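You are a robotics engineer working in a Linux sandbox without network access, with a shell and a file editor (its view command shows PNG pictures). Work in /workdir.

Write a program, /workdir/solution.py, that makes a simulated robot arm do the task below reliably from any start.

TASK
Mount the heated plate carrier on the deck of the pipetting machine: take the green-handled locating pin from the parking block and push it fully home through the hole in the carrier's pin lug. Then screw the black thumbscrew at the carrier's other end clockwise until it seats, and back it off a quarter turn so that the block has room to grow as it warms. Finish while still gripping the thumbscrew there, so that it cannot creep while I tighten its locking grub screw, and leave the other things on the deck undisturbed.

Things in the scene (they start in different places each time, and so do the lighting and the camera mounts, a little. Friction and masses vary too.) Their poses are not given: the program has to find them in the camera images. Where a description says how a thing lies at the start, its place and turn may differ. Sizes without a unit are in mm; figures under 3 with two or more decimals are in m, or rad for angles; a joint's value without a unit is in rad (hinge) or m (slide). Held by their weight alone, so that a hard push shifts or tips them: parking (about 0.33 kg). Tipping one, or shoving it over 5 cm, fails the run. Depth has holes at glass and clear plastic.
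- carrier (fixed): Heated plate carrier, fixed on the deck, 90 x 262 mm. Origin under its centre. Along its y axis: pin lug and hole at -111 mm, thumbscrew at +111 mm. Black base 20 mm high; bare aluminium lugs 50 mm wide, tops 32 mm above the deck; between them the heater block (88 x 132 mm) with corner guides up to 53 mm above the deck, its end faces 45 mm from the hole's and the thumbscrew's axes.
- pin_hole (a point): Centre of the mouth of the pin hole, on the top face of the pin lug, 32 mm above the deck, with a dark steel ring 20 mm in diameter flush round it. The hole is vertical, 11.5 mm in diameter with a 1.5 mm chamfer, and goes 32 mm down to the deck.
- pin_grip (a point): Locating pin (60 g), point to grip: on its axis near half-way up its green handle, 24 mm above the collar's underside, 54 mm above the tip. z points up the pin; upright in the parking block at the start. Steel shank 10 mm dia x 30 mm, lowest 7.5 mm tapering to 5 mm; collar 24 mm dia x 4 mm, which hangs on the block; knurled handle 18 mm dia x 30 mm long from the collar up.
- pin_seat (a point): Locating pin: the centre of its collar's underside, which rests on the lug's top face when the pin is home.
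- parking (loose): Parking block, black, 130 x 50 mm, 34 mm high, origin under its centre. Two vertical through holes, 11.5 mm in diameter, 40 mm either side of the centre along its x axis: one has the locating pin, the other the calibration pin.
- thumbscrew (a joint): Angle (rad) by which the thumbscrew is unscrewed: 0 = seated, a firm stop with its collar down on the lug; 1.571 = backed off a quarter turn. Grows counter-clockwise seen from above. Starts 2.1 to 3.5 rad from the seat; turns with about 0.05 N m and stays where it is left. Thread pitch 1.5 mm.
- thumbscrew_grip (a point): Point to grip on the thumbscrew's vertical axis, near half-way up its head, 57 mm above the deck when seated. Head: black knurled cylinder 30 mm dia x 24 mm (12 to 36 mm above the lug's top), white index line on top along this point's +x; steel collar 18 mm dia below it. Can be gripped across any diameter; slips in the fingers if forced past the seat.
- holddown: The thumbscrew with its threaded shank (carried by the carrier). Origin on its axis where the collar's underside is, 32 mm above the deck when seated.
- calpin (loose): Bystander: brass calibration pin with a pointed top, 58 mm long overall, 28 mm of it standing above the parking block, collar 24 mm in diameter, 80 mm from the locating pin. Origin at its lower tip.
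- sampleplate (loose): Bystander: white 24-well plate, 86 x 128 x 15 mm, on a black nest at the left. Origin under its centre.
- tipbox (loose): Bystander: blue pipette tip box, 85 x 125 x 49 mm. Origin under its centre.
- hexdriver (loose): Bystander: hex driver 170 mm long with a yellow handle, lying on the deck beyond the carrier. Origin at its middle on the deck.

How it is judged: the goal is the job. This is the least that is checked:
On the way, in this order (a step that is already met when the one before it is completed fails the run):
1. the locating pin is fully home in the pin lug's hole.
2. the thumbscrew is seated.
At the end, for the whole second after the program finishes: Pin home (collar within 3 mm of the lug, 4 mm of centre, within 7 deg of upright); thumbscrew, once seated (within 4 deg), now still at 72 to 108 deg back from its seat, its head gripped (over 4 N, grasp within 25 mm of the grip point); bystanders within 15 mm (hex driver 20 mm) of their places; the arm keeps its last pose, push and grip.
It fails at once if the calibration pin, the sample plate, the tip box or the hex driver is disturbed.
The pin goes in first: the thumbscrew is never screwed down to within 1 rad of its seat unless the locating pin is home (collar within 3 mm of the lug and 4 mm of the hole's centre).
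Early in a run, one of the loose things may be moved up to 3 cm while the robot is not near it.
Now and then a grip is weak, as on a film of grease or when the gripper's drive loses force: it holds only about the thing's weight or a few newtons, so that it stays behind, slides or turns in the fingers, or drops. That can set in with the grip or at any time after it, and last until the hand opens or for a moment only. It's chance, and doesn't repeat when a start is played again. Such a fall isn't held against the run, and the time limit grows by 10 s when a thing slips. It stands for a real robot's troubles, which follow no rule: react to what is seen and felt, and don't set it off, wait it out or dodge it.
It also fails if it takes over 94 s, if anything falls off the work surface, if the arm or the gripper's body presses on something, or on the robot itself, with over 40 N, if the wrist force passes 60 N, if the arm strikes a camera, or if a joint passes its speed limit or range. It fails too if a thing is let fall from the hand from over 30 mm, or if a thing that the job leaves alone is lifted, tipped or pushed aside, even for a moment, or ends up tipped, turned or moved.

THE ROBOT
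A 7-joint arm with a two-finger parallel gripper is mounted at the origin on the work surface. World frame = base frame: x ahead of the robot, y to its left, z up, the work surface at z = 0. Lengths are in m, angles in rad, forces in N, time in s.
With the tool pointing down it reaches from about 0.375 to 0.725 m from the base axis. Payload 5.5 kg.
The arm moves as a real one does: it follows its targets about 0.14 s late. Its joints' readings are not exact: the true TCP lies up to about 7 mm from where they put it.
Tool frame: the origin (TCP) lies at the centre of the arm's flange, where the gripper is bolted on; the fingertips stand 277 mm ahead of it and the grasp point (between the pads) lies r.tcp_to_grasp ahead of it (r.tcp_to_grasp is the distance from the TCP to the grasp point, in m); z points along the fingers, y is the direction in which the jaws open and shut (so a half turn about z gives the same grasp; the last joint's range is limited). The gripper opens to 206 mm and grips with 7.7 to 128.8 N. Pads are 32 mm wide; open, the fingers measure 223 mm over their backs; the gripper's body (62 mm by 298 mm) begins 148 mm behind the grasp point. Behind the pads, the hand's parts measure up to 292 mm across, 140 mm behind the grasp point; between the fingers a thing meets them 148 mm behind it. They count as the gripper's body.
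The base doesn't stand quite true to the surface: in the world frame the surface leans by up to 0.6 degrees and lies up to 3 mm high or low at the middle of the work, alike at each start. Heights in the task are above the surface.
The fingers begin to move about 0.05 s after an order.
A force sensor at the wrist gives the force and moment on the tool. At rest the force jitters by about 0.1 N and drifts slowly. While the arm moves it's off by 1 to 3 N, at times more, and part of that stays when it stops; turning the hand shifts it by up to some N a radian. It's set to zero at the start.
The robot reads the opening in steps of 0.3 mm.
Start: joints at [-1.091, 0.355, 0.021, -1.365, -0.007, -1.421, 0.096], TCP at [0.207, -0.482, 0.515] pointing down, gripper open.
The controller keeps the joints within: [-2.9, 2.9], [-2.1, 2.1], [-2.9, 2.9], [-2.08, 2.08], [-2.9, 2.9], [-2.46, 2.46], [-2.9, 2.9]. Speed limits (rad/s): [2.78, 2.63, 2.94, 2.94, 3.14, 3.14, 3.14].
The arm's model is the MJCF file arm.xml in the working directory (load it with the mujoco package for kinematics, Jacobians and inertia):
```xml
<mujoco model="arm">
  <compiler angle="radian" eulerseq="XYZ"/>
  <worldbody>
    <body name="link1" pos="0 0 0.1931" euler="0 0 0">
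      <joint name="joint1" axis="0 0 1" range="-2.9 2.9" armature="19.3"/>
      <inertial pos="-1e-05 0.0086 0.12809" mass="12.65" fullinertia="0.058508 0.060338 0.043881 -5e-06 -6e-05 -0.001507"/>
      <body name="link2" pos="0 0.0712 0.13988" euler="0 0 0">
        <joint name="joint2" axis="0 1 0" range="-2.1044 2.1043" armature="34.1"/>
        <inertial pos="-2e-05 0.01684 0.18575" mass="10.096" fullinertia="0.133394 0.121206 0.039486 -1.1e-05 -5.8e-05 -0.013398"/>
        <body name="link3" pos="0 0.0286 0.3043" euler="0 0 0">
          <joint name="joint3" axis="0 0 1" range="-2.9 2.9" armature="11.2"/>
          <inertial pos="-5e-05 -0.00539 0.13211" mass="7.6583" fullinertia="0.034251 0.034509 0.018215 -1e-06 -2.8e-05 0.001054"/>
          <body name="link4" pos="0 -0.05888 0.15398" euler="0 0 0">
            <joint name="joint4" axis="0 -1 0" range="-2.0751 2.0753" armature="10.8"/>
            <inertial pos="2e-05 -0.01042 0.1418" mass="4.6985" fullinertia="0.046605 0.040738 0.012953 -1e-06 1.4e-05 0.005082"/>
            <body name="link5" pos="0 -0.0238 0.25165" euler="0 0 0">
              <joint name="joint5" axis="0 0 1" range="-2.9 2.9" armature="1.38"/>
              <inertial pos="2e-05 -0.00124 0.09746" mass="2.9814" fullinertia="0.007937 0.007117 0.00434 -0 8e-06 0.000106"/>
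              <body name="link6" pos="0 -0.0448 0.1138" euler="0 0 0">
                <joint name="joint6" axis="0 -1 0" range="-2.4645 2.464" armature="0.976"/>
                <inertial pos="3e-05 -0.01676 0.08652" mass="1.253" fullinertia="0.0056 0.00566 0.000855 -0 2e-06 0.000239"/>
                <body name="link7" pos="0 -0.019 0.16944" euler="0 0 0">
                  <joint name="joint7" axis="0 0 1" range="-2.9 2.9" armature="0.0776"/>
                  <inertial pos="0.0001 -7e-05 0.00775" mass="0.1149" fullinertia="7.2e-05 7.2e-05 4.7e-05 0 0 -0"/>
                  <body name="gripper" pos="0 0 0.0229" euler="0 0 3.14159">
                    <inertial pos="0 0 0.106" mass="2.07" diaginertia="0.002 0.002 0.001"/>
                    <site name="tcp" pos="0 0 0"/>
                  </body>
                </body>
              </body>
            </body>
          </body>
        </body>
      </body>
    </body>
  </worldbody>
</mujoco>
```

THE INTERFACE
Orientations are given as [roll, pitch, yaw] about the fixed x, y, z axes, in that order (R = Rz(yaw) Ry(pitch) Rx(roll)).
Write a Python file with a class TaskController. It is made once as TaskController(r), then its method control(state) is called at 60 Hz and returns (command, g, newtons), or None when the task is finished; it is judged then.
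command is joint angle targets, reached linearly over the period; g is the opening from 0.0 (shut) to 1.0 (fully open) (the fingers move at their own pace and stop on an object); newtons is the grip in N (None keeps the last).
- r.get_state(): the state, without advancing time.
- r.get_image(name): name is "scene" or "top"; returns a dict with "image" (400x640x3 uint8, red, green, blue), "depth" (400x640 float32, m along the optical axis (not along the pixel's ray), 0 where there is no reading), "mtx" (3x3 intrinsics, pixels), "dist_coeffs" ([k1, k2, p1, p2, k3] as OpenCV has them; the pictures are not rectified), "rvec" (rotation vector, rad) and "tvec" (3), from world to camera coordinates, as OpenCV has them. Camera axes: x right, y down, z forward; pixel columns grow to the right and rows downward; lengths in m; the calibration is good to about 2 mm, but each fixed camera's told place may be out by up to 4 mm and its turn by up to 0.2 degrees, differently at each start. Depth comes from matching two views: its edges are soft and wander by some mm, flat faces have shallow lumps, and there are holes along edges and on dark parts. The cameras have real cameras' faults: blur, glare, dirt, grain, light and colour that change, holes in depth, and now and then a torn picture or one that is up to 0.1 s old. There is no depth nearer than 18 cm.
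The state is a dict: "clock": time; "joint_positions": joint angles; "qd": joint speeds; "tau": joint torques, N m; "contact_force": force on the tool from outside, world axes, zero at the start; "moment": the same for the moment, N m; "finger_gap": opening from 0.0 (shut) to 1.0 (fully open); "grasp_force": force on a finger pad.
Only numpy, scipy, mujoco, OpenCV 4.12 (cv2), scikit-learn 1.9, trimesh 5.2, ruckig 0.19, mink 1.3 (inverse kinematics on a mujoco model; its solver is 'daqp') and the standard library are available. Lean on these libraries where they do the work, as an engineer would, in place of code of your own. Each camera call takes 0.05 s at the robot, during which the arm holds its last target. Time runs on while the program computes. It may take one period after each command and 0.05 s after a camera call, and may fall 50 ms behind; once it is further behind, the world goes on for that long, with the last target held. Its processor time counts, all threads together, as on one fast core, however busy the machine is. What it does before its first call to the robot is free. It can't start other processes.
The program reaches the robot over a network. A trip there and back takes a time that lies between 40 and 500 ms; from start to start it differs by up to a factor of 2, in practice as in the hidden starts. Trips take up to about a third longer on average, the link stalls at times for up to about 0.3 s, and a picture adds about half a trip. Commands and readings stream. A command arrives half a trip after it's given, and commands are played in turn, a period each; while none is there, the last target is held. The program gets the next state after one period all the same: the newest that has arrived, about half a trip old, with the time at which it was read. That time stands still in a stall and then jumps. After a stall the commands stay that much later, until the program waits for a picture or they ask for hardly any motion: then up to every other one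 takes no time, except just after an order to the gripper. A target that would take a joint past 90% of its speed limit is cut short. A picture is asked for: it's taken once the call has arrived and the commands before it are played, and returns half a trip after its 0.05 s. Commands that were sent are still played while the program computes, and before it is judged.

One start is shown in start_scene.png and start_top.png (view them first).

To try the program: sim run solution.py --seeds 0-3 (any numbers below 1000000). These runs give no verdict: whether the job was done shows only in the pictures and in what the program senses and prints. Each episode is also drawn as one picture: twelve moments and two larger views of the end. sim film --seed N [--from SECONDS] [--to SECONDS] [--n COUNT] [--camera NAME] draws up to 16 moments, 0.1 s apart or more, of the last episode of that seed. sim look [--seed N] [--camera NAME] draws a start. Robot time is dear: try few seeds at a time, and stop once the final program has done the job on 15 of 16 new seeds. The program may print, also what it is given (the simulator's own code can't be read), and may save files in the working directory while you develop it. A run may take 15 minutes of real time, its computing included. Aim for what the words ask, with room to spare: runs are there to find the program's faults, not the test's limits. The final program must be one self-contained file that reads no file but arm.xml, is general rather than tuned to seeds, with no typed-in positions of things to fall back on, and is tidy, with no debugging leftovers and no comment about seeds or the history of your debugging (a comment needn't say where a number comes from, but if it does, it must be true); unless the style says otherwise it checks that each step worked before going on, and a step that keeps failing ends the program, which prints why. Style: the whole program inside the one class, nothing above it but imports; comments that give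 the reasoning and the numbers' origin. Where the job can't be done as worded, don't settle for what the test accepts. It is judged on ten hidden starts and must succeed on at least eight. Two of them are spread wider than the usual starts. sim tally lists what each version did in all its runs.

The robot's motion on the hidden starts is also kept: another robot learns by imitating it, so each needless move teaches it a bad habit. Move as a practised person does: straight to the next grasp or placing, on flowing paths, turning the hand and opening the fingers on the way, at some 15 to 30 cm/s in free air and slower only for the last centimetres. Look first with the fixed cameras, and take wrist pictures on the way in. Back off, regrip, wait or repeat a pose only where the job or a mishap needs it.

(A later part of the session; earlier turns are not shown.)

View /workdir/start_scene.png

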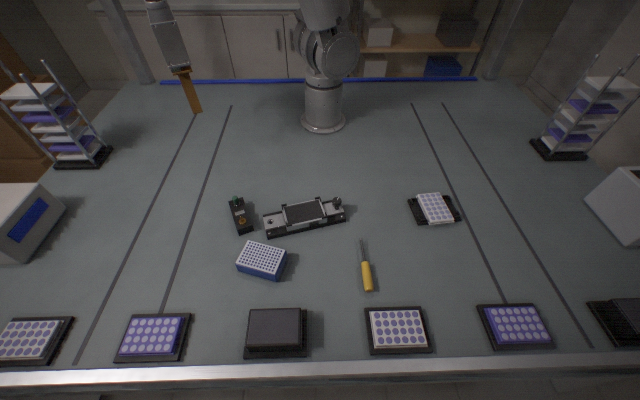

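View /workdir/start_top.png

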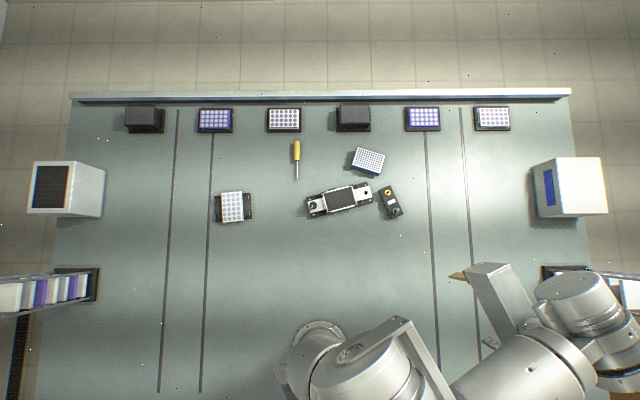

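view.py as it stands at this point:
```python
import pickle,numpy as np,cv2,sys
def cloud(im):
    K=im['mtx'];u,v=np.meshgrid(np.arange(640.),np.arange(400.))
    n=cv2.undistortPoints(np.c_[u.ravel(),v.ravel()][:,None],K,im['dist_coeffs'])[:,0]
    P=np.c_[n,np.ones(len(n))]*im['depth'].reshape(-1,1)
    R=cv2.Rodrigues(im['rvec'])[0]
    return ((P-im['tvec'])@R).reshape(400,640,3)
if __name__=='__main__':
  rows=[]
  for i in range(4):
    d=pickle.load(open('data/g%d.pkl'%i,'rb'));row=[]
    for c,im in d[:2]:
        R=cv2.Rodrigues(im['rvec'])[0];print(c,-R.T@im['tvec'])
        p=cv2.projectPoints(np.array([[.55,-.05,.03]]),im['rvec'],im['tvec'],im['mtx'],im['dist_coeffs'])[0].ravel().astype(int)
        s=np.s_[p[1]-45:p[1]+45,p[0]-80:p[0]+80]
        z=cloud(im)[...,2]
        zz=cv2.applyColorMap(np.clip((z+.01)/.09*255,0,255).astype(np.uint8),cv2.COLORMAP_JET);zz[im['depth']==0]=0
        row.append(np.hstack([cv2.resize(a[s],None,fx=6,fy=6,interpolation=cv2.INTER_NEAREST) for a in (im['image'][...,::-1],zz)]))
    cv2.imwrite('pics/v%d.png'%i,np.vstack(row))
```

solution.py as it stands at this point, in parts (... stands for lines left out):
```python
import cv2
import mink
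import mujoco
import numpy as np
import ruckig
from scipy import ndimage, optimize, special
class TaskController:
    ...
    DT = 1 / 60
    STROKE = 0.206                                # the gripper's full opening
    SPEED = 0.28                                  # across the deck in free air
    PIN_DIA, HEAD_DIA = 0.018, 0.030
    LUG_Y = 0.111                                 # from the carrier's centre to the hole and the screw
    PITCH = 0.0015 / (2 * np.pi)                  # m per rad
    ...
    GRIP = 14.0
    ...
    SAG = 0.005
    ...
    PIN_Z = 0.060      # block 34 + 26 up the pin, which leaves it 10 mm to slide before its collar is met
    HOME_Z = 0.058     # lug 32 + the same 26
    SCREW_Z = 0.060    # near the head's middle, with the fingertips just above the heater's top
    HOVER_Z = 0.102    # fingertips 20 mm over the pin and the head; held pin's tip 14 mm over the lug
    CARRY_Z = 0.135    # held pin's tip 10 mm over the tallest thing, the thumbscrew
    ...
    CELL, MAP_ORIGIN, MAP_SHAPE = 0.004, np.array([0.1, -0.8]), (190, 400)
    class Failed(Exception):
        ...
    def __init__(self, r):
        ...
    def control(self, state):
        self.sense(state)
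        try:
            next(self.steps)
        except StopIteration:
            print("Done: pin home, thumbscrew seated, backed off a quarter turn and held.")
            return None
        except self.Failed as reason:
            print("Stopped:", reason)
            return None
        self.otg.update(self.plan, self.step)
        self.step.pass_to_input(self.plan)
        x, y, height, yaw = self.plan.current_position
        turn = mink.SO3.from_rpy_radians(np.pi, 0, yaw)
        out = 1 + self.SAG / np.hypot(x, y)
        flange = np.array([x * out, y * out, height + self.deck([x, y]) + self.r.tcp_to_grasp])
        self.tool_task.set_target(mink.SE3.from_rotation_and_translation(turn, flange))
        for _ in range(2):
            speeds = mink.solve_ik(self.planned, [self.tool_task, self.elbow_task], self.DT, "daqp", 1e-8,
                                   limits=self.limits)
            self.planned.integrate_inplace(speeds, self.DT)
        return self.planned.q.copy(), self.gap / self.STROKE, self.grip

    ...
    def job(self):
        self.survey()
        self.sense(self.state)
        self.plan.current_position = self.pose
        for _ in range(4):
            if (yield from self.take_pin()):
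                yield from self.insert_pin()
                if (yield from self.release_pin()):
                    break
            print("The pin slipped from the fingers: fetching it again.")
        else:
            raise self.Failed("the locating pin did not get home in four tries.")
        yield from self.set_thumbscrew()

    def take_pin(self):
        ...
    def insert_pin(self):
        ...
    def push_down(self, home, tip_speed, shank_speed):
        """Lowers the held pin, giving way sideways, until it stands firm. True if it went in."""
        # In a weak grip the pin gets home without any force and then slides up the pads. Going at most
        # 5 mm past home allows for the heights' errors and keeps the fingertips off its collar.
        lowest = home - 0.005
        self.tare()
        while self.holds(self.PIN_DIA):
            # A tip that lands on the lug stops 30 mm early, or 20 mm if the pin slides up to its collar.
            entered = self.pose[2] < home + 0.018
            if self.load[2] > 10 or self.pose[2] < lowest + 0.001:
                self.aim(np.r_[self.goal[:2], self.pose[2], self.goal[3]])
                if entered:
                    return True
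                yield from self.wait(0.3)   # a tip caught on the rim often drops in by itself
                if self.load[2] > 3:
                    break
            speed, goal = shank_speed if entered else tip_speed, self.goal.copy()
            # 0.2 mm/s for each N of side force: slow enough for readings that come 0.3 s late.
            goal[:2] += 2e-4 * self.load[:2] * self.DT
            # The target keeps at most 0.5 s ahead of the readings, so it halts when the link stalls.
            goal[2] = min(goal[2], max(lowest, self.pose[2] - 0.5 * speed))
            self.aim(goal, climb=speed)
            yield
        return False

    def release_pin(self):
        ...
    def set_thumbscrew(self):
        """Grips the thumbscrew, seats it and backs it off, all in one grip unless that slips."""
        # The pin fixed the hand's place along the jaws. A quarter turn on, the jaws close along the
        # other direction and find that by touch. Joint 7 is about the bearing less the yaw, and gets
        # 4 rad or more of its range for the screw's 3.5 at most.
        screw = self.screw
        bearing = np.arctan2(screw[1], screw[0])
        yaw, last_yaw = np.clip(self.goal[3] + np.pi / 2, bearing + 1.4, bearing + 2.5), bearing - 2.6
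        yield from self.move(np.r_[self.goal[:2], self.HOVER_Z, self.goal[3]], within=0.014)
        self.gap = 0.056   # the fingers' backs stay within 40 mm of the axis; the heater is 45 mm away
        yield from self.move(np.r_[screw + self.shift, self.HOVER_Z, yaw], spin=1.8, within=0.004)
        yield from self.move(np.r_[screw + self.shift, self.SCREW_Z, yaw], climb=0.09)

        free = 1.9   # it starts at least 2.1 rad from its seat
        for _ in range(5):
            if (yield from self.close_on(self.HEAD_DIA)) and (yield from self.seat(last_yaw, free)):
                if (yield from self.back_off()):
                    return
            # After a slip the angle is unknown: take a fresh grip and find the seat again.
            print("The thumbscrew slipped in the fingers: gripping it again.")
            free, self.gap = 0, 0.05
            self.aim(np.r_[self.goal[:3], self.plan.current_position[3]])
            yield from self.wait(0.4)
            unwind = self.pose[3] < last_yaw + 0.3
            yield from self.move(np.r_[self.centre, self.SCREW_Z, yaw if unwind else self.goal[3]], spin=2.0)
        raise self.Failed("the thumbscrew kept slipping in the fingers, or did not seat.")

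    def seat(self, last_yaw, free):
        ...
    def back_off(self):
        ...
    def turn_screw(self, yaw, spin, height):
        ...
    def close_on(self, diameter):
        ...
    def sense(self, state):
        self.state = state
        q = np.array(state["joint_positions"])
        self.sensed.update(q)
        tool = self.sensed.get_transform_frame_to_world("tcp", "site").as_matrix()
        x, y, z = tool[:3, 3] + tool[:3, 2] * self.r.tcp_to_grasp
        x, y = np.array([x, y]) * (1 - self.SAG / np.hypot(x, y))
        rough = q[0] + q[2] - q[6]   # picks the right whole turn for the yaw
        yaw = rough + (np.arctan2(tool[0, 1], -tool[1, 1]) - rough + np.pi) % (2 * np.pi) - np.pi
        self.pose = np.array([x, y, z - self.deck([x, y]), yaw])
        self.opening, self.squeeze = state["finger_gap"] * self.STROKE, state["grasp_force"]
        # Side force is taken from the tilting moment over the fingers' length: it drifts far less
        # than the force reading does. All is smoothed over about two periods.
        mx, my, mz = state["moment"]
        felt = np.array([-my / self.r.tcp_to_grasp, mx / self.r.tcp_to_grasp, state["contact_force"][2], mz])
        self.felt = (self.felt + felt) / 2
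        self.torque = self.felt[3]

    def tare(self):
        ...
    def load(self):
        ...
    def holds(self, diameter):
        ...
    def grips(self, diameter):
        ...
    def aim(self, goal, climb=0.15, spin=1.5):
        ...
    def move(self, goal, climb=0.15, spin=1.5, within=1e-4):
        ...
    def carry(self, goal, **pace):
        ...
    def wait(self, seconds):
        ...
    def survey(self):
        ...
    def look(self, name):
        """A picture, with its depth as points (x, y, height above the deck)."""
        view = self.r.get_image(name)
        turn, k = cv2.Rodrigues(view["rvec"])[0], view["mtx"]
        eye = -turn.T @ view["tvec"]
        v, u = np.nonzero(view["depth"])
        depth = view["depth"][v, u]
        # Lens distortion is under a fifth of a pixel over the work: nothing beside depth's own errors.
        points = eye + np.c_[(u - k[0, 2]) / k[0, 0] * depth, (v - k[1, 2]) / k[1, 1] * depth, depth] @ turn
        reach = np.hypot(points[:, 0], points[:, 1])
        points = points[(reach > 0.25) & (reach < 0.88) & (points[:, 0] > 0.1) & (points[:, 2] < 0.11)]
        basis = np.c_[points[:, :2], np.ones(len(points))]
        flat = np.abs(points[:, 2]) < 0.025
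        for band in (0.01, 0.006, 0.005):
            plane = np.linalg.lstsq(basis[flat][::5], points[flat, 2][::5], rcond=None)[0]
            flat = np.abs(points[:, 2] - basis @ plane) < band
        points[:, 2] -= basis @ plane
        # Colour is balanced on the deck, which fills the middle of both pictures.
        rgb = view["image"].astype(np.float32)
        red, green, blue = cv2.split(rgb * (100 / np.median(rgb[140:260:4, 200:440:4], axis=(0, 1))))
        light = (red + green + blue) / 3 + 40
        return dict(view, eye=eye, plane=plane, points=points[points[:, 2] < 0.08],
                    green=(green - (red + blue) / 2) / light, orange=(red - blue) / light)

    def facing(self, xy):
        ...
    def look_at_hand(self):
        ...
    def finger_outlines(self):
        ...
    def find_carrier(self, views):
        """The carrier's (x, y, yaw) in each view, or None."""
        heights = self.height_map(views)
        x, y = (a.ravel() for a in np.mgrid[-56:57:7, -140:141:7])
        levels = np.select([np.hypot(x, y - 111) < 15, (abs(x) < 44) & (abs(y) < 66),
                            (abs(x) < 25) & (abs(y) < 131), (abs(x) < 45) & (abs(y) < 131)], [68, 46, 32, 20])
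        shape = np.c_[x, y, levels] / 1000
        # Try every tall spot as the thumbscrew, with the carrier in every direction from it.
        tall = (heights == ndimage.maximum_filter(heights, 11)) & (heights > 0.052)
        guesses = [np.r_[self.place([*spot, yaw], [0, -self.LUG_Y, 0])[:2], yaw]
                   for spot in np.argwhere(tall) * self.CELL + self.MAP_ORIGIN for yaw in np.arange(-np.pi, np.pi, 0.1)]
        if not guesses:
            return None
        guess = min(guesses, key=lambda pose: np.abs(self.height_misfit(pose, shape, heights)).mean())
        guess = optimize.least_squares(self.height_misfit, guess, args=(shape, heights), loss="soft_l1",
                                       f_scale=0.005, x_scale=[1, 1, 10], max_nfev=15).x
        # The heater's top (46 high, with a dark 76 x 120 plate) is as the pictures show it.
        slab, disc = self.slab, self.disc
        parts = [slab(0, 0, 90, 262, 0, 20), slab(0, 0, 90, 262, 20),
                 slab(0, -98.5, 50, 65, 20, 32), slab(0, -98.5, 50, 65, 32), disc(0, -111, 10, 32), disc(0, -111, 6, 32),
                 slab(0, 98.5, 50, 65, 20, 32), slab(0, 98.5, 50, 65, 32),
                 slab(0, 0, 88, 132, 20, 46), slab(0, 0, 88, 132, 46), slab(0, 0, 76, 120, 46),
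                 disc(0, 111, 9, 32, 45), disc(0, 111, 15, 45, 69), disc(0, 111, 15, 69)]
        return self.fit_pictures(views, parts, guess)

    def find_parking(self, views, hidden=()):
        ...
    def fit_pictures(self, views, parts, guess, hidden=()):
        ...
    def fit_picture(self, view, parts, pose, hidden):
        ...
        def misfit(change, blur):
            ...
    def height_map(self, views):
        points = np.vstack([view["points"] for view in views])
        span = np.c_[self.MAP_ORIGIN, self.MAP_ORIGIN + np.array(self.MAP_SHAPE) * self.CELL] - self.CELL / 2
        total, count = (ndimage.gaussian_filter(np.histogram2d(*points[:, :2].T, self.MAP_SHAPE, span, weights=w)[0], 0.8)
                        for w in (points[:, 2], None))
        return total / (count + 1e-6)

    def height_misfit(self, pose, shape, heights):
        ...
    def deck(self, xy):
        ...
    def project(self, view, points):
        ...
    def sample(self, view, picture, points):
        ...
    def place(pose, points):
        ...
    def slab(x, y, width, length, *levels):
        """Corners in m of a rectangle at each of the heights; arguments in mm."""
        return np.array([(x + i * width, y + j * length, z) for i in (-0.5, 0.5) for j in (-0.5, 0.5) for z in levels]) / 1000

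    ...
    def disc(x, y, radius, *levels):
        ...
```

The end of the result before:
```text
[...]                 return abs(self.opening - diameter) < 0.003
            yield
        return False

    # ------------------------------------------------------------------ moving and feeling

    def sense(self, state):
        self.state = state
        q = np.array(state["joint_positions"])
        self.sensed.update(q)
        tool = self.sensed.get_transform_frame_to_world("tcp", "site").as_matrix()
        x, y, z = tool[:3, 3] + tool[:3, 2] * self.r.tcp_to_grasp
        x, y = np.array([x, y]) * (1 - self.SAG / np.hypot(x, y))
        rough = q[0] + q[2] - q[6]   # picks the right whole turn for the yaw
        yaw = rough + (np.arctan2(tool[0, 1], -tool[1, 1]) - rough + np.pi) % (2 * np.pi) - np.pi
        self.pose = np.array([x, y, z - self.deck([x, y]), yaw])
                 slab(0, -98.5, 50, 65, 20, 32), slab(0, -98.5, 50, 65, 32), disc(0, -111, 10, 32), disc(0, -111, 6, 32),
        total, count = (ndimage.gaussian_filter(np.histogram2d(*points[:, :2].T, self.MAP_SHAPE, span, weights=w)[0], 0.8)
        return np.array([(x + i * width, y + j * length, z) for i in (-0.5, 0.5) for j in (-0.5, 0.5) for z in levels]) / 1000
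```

```bash
cd /workdir; python - <<'E'
s=open('solution.py').read()
def rep(a,b):
    global s
    assert s.count(a)==1,a
    s=s.replace(a,b)
rep('''        lowest = home - 0.005
''','''        lowest, at_end, caught = home - 0.005, 0.0, False
''')
rep('''            if self.load[2] > 10 or self.pose[2] < lowest + 0.001:
''','''            at_end += self.DT * (self.plan.current_position[2] < lowest + 0.0005)
            if self.load[2] > 10 or at_end > 0.5:
''')
rep('''                if self.load[2] > 3:
                    break
''','''                if caught or self.load[2] > 3:
                    break
                caught = True
''')
rep('''        yaw, last_yaw = np.clip(self.goal[3] + np.pi / 2, bearing + 1.4, bearing + 2.5), bearing - 2.6
''','''        first_yaw, last_yaw = bearing + 1.4, bearing - 2.6
        yaw = np.clip(self.goal[3] + np.pi / 2, first_yaw, bearing + 2.5)
''')
rep('''            unwind = self.pose[3] < last_yaw + 0.3
            yield from self.move(np.r_[self.centre, self.SCREW_Z, yaw if unwind else self.goal[3]], spin=2.0)
''','''            yaw = first_yaw if self.pose[3] < last_yaw + 0.3 else self.goal[3]   # unwind only if joint 7 ran out
            yield from self.move(np.r_[self.centre, self.SCREW_Z, yaw], spin=2.0)
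''')
rep('''        try:
            next(self.steps)
''','''        try:
            if state["clock"] > 92:
                raise self.Failed("the 94 s allowed have nearly run out.")
            next(self.steps)
''')
rep('''                 slab(0, -98.5, 50, 65, 20, 32), slab(0, -98.5, 50, 65, 32), disc(0, -111, 10, 32), disc(0, -111, 6, 32),
''','''                 slab(0, -98.5, 50, 65, 20, 32), slab(0, -98.5, 50, 65, 32),
                 disc(0, -111, 10, 32), disc(0, -111, 6, 32),
''')
rep('''        total, count = (ndimage.gaussian_filter(np.histogram2d(*points[:, :2].T, self.MAP_SHAPE, span, weights=w)[0], 0.8)
                        for w in (points[:, 2], None))
        return total / (count + 1e-6)''','''        total, count = (np.histogram2d(*points[:, :2].T, self.MAP_SHAPE, span, weights=w)[0]
                        for w in (points[:, 2], None))
        return ndimage.gaussian_filter(total, 0.8) / (ndimage.gaussian_filter(count, 0.8) + 1e-6)''')
rep('''        return np.array([(x + i * width, y + j * length, z) for i in (-0.5, 0.5) for j in (-0.5, 0.5) for z in levels]) / 1000''',
'''        sides = (-0.5, 0.5)
        return np.array([(x + i * width, y + j * length, z) for i in sides for j in sides for z in levels]) / 1000''')
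rep("# Lens distortion is under a fifth of a pixel over the work: nothing beside depth's own errors.","# Lens distortion is left out here: it is nothing beside depth's own errors.")
rep("        self.sense(self.state)\n","        self.sense(self.r.get_state())   # heights now count from the deck\n")
rep("        self.state = state\n","")
open('solution.py','w').write(s)
E
sed -n '335,470p' solution.py; sim run solution.py --seeds 100-107 | grep -v printed:
```

```text
        self.opening, self.squeeze = state["finger_gap"] * self.STROKE, state["grasp_force"]
        # Side force is taken from the tilting moment over the fingers' length: it drifts far less
        # than the force reading does. All is smoothed over about two periods.
        mx, my, mz = state["moment"]
        felt = np.array([-my / self.r.tcp_to_grasp, mx / self.r.tcp_to_grasp, state["contact_force"][2], mz])
        self.felt = (self.felt + felt) / 2
        self.torque = self.felt[3]

    def tare(self):
        self.zero = self.felt[:3].copy()

    @property
    def load(self):
        return self.felt[:3] - self.zero

    def holds(self, diameter):
        return self.opening > diameter - 0.004

    def grips(self, diameter):
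        return self.holds(diameter) and self.squeeze > 0.5 * self.GRIP

    def aim(self, goal, climb=0.15, spin=1.5):
        self.goal = np.array(goal, float)
        way = np.abs(self.goal[:2] - self.plan.current_position[:2]) + 1e-6
        self.plan.max_velocity = np.r_[self.SPEED * np.maximum(way / np.hypot(*way), 0.3), climb, spin]
        self.plan.target_position = self.goal

    def move(self, goal, climb=0.15, spin=1.5, within=1e-4):
        """Returns `within` m of the goal (a rad counts as 20 mm), so that the next move can blend in."""
        self.aim(goal, climb, spin)
        while np.linalg.norm((self.goal - self.plan.current_position) * [1, 1, 1, 0.02]) > within:
            yield

    def carry(self, goal, **pace):
        """A move with the pin in the hand. Ends with False as soon as the fingers close on nothing."""
        for _ in self.move(goal, **pace):
            if not self.holds(self.PIN_DIA):
                break
            yield
        return self.holds(self.PIN_DIA)

    def wait(self, seconds):
        for _ in range(round(seconds / self.DT)):
            yield

    # ------------------------------------------------------------------ seeing

    def survey(self):
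        """Finds the deck, the carrier and the parking block in both cameras."""
        # Should the arm or glare hide them from the top camera, two scene pictures check each other.
        for second in ("top", "top", "scene", "scene"):
            views = [self.look("scene"), self.look(second)]
            self.eye = views[0]["eye"]
            self.plane = (views[0]["plane"] + views[1]["plane"]) / 2
            carrier, parking = self.find_carrier(views), self.find_parking(views)
            if not (carrier and parking):
                continue
            # Each camera has its own offset, but they must agree on the way from the pin to the hole.
            holes = [self.place(pose, [0, -self.LUG_Y, 0])[:2] for pose in carrier]
            mismatch = (holes[0] - parking[0][:2]) - (holes[1] - parking[1][:2])
            if np.hypot(*mismatch) < 0.006 and abs(carrier[0][2] - carrier[1][2]) < 0.025:
                yaw = (carrier[0][2] + carrier[1][2]) / 2
                self.parking, self.hole = parking[0], holes[0]
                self.screw = self.place([*self.hole, yaw], [0, 2 * self.LUG_Y, 0])[:2]
                self.shift = (holes[1] - holes[0]) / 2   # the truth is likeliest between the cameras
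                return
        raise self.Failed("the cameras do not agree on the carrier and the parking block.")

    def look(self, name):
        """A picture, with its depth as points (x, y, height above the deck)."""
        view = self.r.get_image(name)
        turn, k = cv2.Rodrigues(view["rvec"])[0], view["mtx"]
        eye = -turn.T @ view["tvec"]
        v, u = np.nonzero(view["depth"])
        depth = view["depth"][v, u]
        # Lens distortion is left out here: it is nothing beside depth's own errors.
        points = eye + np.c_[(u - k[0, 2]) / k[0, 0] * depth, (v - k[1, 2]) / k[1, 1] * depth, depth] @ turn
        reach = np.hypot(points[:, 0], points[:, 1])
        points = points[(reach > 0.25) & (reach < 0.88) & (points[:, 0] > 0.1) & (points[:, 2] < 0.11)]
        basis = np.c_[points[:, :2], np.ones(len(points))]
        flat = np.abs(points[:, 2]) < 0.025
        for band in (0.01, 0.006, 0.005):
            plane = np.linalg.lstsq(basis[flat][::5], points[flat, 2][::5], rcond=None)[0]
            flat = np.abs(points[:, 2] - basis @ plane) < band
        points[:, 2] -= basis @ plane
        # Colour is balanced on the deck, which fills the middle of both pictures.
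        rgb = view["image"].astype(np.float32)
        red, green, blue = cv2.split(rgb * (100 / np.median(rgb[140:260:4, 200:440:4], axis=(0, 1))))
        light = (red + green + blue) / 3 + 40
        return dict(view, eye=eye, plane=plane, points=points[points[:, 2] < 0.08],
                    green=(green - (red + blue) / 2) / light, orange=(red - blue) / light)

    def facing(self, xy):
        """The yaw at which the scene camera sees both fingers edge on, and between them."""
        return np.arctan2(self.eye[1] - xy[1], self.eye[0] - xy[0])

    def look_at_hand(self):
        """Takes a picture of the facing hand and corrects self.shift along the jaws from it."""
        yield from self.wait(0.15)   # the arm's lag
        for _ in range(3):
            view = self.look("scene")
            self.sense(self.r.get_state())
            # The orange fingers are mirror images about the hand's true middle.
            across, up = np.mgrid[-120:121, 5:90:4]
            points = np.c_[np.zeros(across.size), across.ravel() / 2000, self.pose[2] + up.ravel() / 1000]
            orange = self.sample(view, view["orange"], self.place(self.pose[[0, 1, 3]], points)).reshape(up.shape)
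            profile = np.median(orange, axis=1)
            profile = np.maximum(profile - np.median(profile), 0)
            mirror = np.convolve(profile, profile)[240 - 72:240 + 73]   # middles within 18 mm, 0.25 mm apart
            likeness = mirror.max() / (profile @ profile + 1e-9)
            if likeness > 0.75 and profile.max() > 0.1:
                jaw = np.array([-np.sin(self.pose[3]), np.cos(self.pose[3])])
                self.shift = self.shift - ((mirror.argmax() - 72) / 4000 + self.shift @ jaw) * jaw
                return view
        raise self.Failed("the scene camera cannot make out the fingers.")

    def finger_outlines(self):
        pose, low = [*self.pose[:2] - self.shift, self.pose[3]], 1000 * self.pose[2] - 16
        return [self.place(pose, self.slab(0, side * (500 * self.opening + 5), 40, 16, low, low + 150))
                for side in (-1, 1)]

    def find_carrier(self, views):
        """The carrier's (x, y, yaw) in each view, or None."""
        heights = self.height_map(views)
        x, y = (a.ravel() for a in np.mgrid[-56:57:7, -140:141:7])
        levels = np.select([np.hypot(x, y - 111) < 15, (abs(x) < 44) & (abs(y) < 66),
                            (abs(x) < 25) & (abs(y) < 131), (abs(x) < 45) & (abs(y) < 131)], [68, 46, 32, 20])
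        shape = np.c_[x, y, levels] / 1000
        # Try every tall spot as the thumbscrew, with the carrier in every direction from it.
        tall = (heights == ndimage.maximum_filter(heights, 11)) & (heights > 0.052)
        guesses = [np.r_[self.place([*spot, yaw], [0, -self.LUG_Y, 0])[:2], yaw]
                   for spot in np.argwhere(tall) * self.CELL + self.MAP_ORIGIN for yaw in np.arange(-np.pi, np.pi, 0.1)]
        if not guesses:
            return None
        guess = min(guesses, key=lambda pose: np.abs(self.height_misfit(pose, shape, heights)).mean())
        guess = optimize.least_squares(self.height_misfit, guess, args=(shape, heights), loss="soft_l1",
seed 100: ran (21.82 s, 0.13 s of it while the program computed)
  peaks (forces smoothed over 0.04 s; joint_speed as a share of its limit): {'wrist_N': 31.49, 'joint_speed': 0.46}
    Done: pin home, thumbscrew seated, backed off a quarter turn and held.
seed 101: ran (21.97 s, 0.23 s of it while the program computed)
  peaks (forces smoothed over 0.04 s; joint_speed as a share of its limit): {'wrist_N': 33.49, 'joint_speed': 0.42}
    Done: pin home, thumbscrew seated, backed off a quarter turn and held.
seed 102: ran (18.97 s, 0.18 s of it while the program computed)
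  peaks (forces smoothed over 0.04 s; joint_speed as a share of its limit): {'wrist_N': 31.81, 'joint_speed': 0.41}
    Done: pin home, thumbscrew seated, backed off a quarter turn and held.
seed 103: ran (21.43 s, 0.17 s of it while the program computed)
  peaks (forces smoothed over 0.04 s; joint_speed as a share of its limit): {'wrist_N': 32.11, 'joint_speed': 0.45}
    Done: pin home, thumbscrew seated, backed off a quarter turn and held.
seed 104: ran (19.89 s, 0.25 s of it while the program computed)
  peaks (forces smoothed over 0.04 s; joint_speed as a share of its limit): {'wrist_N': 34.28, 'joint_speed': 0.47}
    Done: pin home, thumbscrew seated, backed off a quarter turn and held.
seed 105: ran (22.77 s, 0.25 s of it while the program computed)
  peaks (forces smoothed over 0.04 s; joint_speed as a share of its limit): {'wrist_N': 38.7, 'joint_speed': 0.47}
    Done: pin home, thumbscrew seated, backed off a quarter turn and held.
seed 106: ran (21.77 s, 0.17 s of it while the program computed)
  peaks (forces smoothed over 0.04 s; joint_speed as a share of its limit): {'wrist_N': 31.87, 'joint_speed': 0.45}
    Done: pin home, thumbscrew seated, backed off a quarter turn and held.
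seed 107: ran (19.39 s, 0.28 s of it while the program computed)
  peaks (forces smoothed over 0.04 s; joint_speed as a share of its limit): {'wrist_N': 36.62, 'joint_speed': 0.44}
    Done: pin home, thumbscrew seated, backed off a quarter turn and held.
seed 100 drawn, picture: /workdir/pics/film_44_100.png
seed 101 drawn, picture: /workdir/pics/film_44_101.png
seed 102 drawn, picture: /workdir/pics/film_44_102.png
seed 103 drawn, picture: /workdir/pics/film_44_103.png
seed 104 drawn, picture: /workdir/pics/film_44_104.png
seed 105 drawn, picture: /workdir/pics/film_44_105.png
seed 106 drawn, picture: /workdir/pics/film_44_106.png
seed 107 drawn, picture: /workdir/pics/film_44_107.png
8 run
```

View /workdir/pics/film_44_105.png

```bash
cd /workdir; sim run solution.py --seeds 108-115 | grep -v printed: | sed 's/peaks (.*)://'
```

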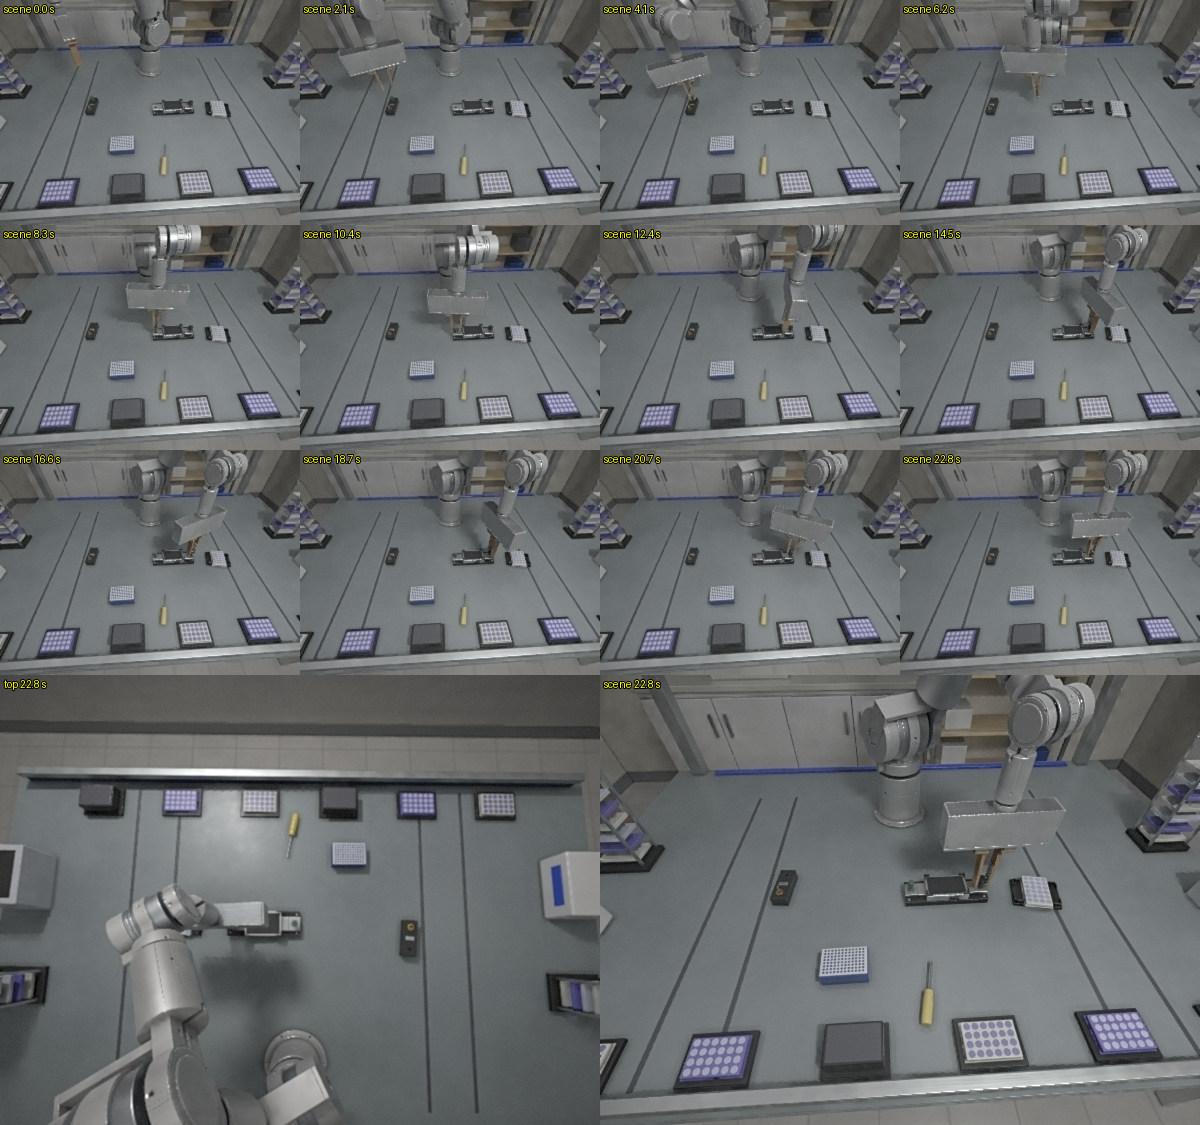

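```text
seed 108: ran (23.49 s, 0.25 s of it while the program computed)
   {'wrist_N': 29.1, 'joint_speed': 0.49}
    The pin slipped from the fingers: fetching it again.
    Done: pin home, thumbscrew seated, backed off a quarter turn and held.
seed 109: ran (20.27 s, 0.19 s of it while the program computed)
   {'wrist_N': 32.77, 'joint_speed': 0.41}
    Done: pin home, thumbscrew seated, backed off a quarter turn and held.
seed 110: ran (21.76 s, 0.15 s of it while the program computed)
   {'wrist_N': 32.96, 'joint_speed': 0.47}
    Done: pin home, thumbscrew seated, backed off a quarter turn and held.
seed 111: ran (19.54 s, 0.26 s of it while the program computed)
   {'wrist_N': 34.18, 'joint_speed': 0.42}
    Done: pin home, thumbscrew seated, backed off a quarter turn and held.
seed 112: ran (19.18 s, 0.17 s of it while the program computed)
   {'wrist_N': 37.75, 'joint_speed': 0.45}
    Done: pin home, thumbscrew seated, backed off a quarter turn and held.
seed 113: ran (20.92 s, 0.23 s of it while the program computed)
   {'wrist_N': 36.91, 'joint_speed': 0.42}
    Done: pin home, thumbscrew seated, backed off a quarter turn and held.
seed 114: ran (19.94 s, 0.3 s of it while the program computed)
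   {'wrist_N': 30.97, 'joint_speed': 0.5}
    Done: pin home, thumbscrew seated, backed off a quarter turn and held.
seed 115: ran (20.28 s, 0.17 s of it while the program computed)
   {'wrist_N': 35.54, 'joint_speed': 0.44}
    Done: pin home, thumbscrew seated, backed off a quarter turn and held.
seed 108 drawn, picture: /workdir/pics/film_52_108.png
seed 109 drawn, picture: /workdir/pics/film_52_109.png
seed 110 drawn, picture: /workdir/pics/film_52_110.png
seed 111 drawn, picture: /workdir/pics/film_52_111.png
seed 112 drawn, picture: /workdir/pics/film_52_112.png
seed 113 drawn, picture: /workdir/pics/film_52_113.png
seed 114 drawn, picture: /workdir/pics/film_52_114.png
seed 115 drawn, picture: /workdir/pics/film_52_115.png
8 run
```

```bash
cd /workdir; python - <<'E'
import cv2,glob,numpy as np
T=[]
for s in range(100,116):
    im=cv2.imread(glob.glob('pics/film_*_%d.png'%s)[0])
    a=cv2.resize(im[:225,:300],(600,450),interpolation=cv2.INTER_CUBIC)[150:360,130:490];b=im[675:,600:][150:360,130:490]
    t=np.vstack([a,cv2.resize(b,None,fx=1,fy=1)]);t=cv2.resize((255*(t/255)**.8).astype(np.uint8),None,fx=1.3,fy=1.3,interpolation=cv2.INTER_CUBIC);cv2.putText(t,str(s),(4,18),0,.6,(0,255,255),2);T.append(t)
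for k in(0,1): cv2.imwrite('pics/v%d.png'%k,np.vstack([np.hstack(T[i:i+4]) for i in(8*k,8*k+4)]))
E
sim tally | tail -30; grep -n "print(" solution.py
```

View /workdir/pics/v0.png

View /workdir/pics/v1.png

```text
version 1, grab.py: 4 runs, on seeds 0-3; peak wrist force 0 N, highest fall 0 mm, largest shift of a thing to be left alone 0 mm
version 2, grab.py: 8 runs, on seeds 4-11; peak wrist force 0 N, highest fall 0 mm, largest shift of a thing to be left alone 0 mm
version 3, exp.py: 3 runs, on seeds 0-2; peak wrist force 36 N, highest fall 0 mm, largest shift of a thing to be left alone 8 mm
version 4, exp.py: 3 runs, on seeds 0-2; peak wrist force 53 N, highest fall 0 mm, largest shift of a thing to be left alone 2 mm
version 5, exp.py: 4 runs, on seeds 2-5; peak wrist force 41 N, highest fall 0 mm, largest shift of a thing to be left alone 1 mm
version 6, exp.py: 6 runs, on seeds 4-9; peak wrist force 54 N, highest fall 0 mm, largest shift of a thing to be left alone 2 mm
version 7, exp.py: 6 runs, on seeds 10-15; peak wrist force 39 N, highest fall 0 mm, largest shift of a thing to be left alone 2 mm
version 8, exp.py: 1 runs, on seeds 15; peak wrist force 30 N, highest fall 0 mm, largest shift of a thing to be left alone 1 mm
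version 9, exp.py: 1 runs, on seeds 16; peak wrist force 43 N, highest fall 0 mm, largest shift of a thing to be left alone 2 mm
version 10, solution.py as it stands: 16 runs, on seeds 100-115; peak wrist force 39 N, highest fall 0 mm, largest shift of a thing to be left alone 2 mm
78:            print("Done: pin home, thumbscrew seated, backed off a quarter turn and held.")
81:            print("Stopped:", reason)
107:            print("The pin slipped from the fingers: fetching it again.")
233:            print("The thumbscrew slipped in the fingers: gripping it again.")
```

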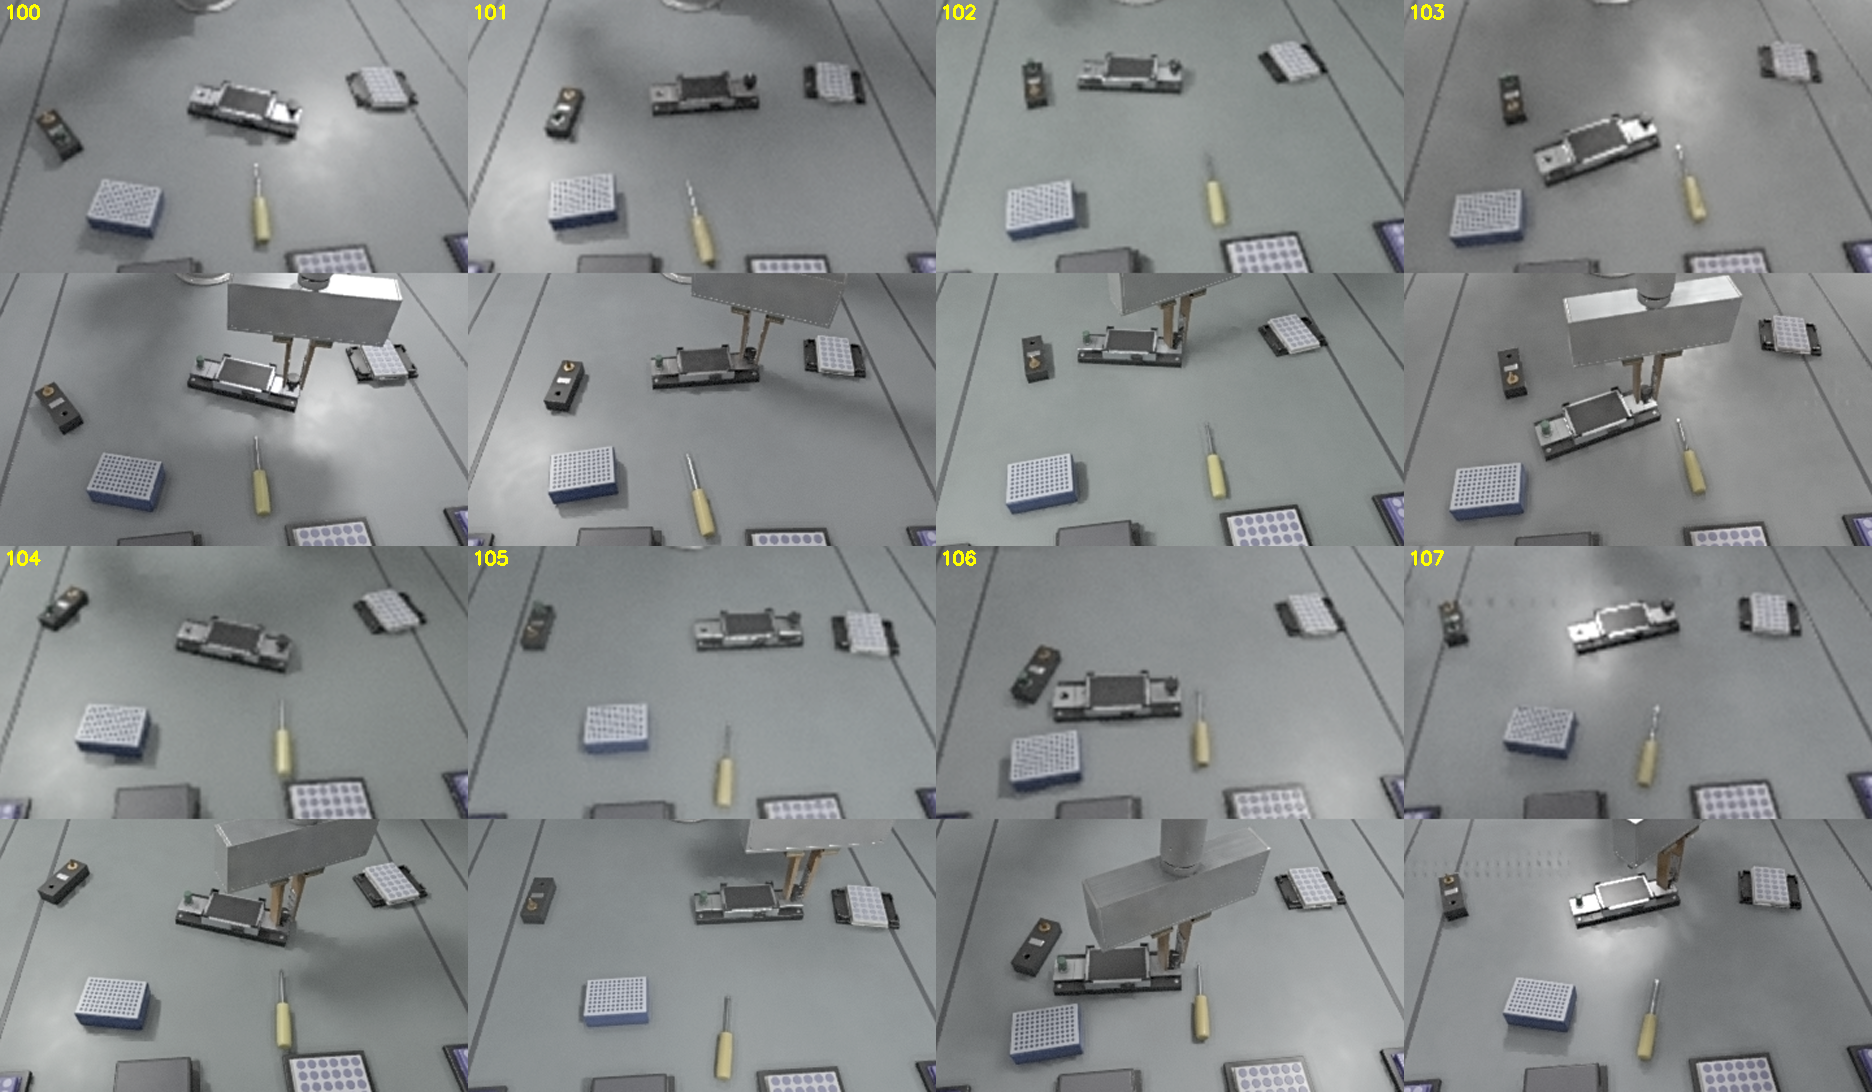

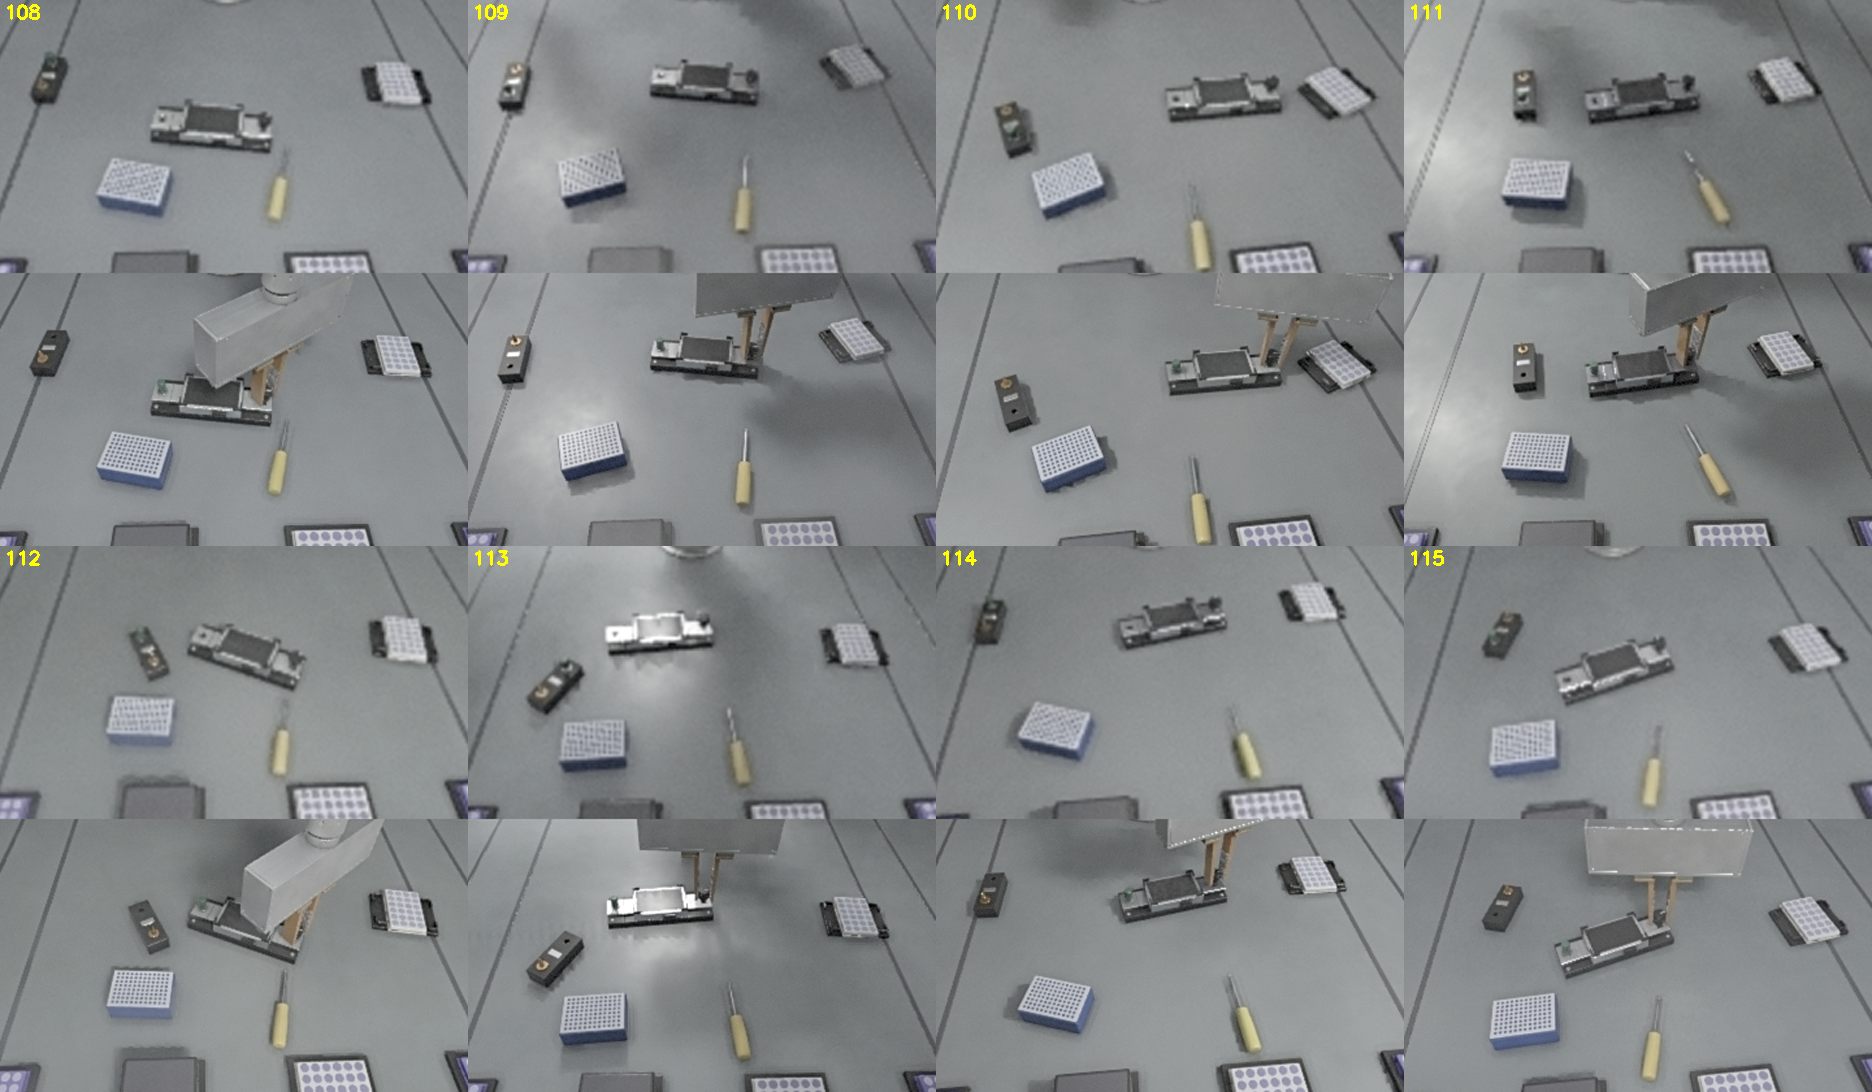

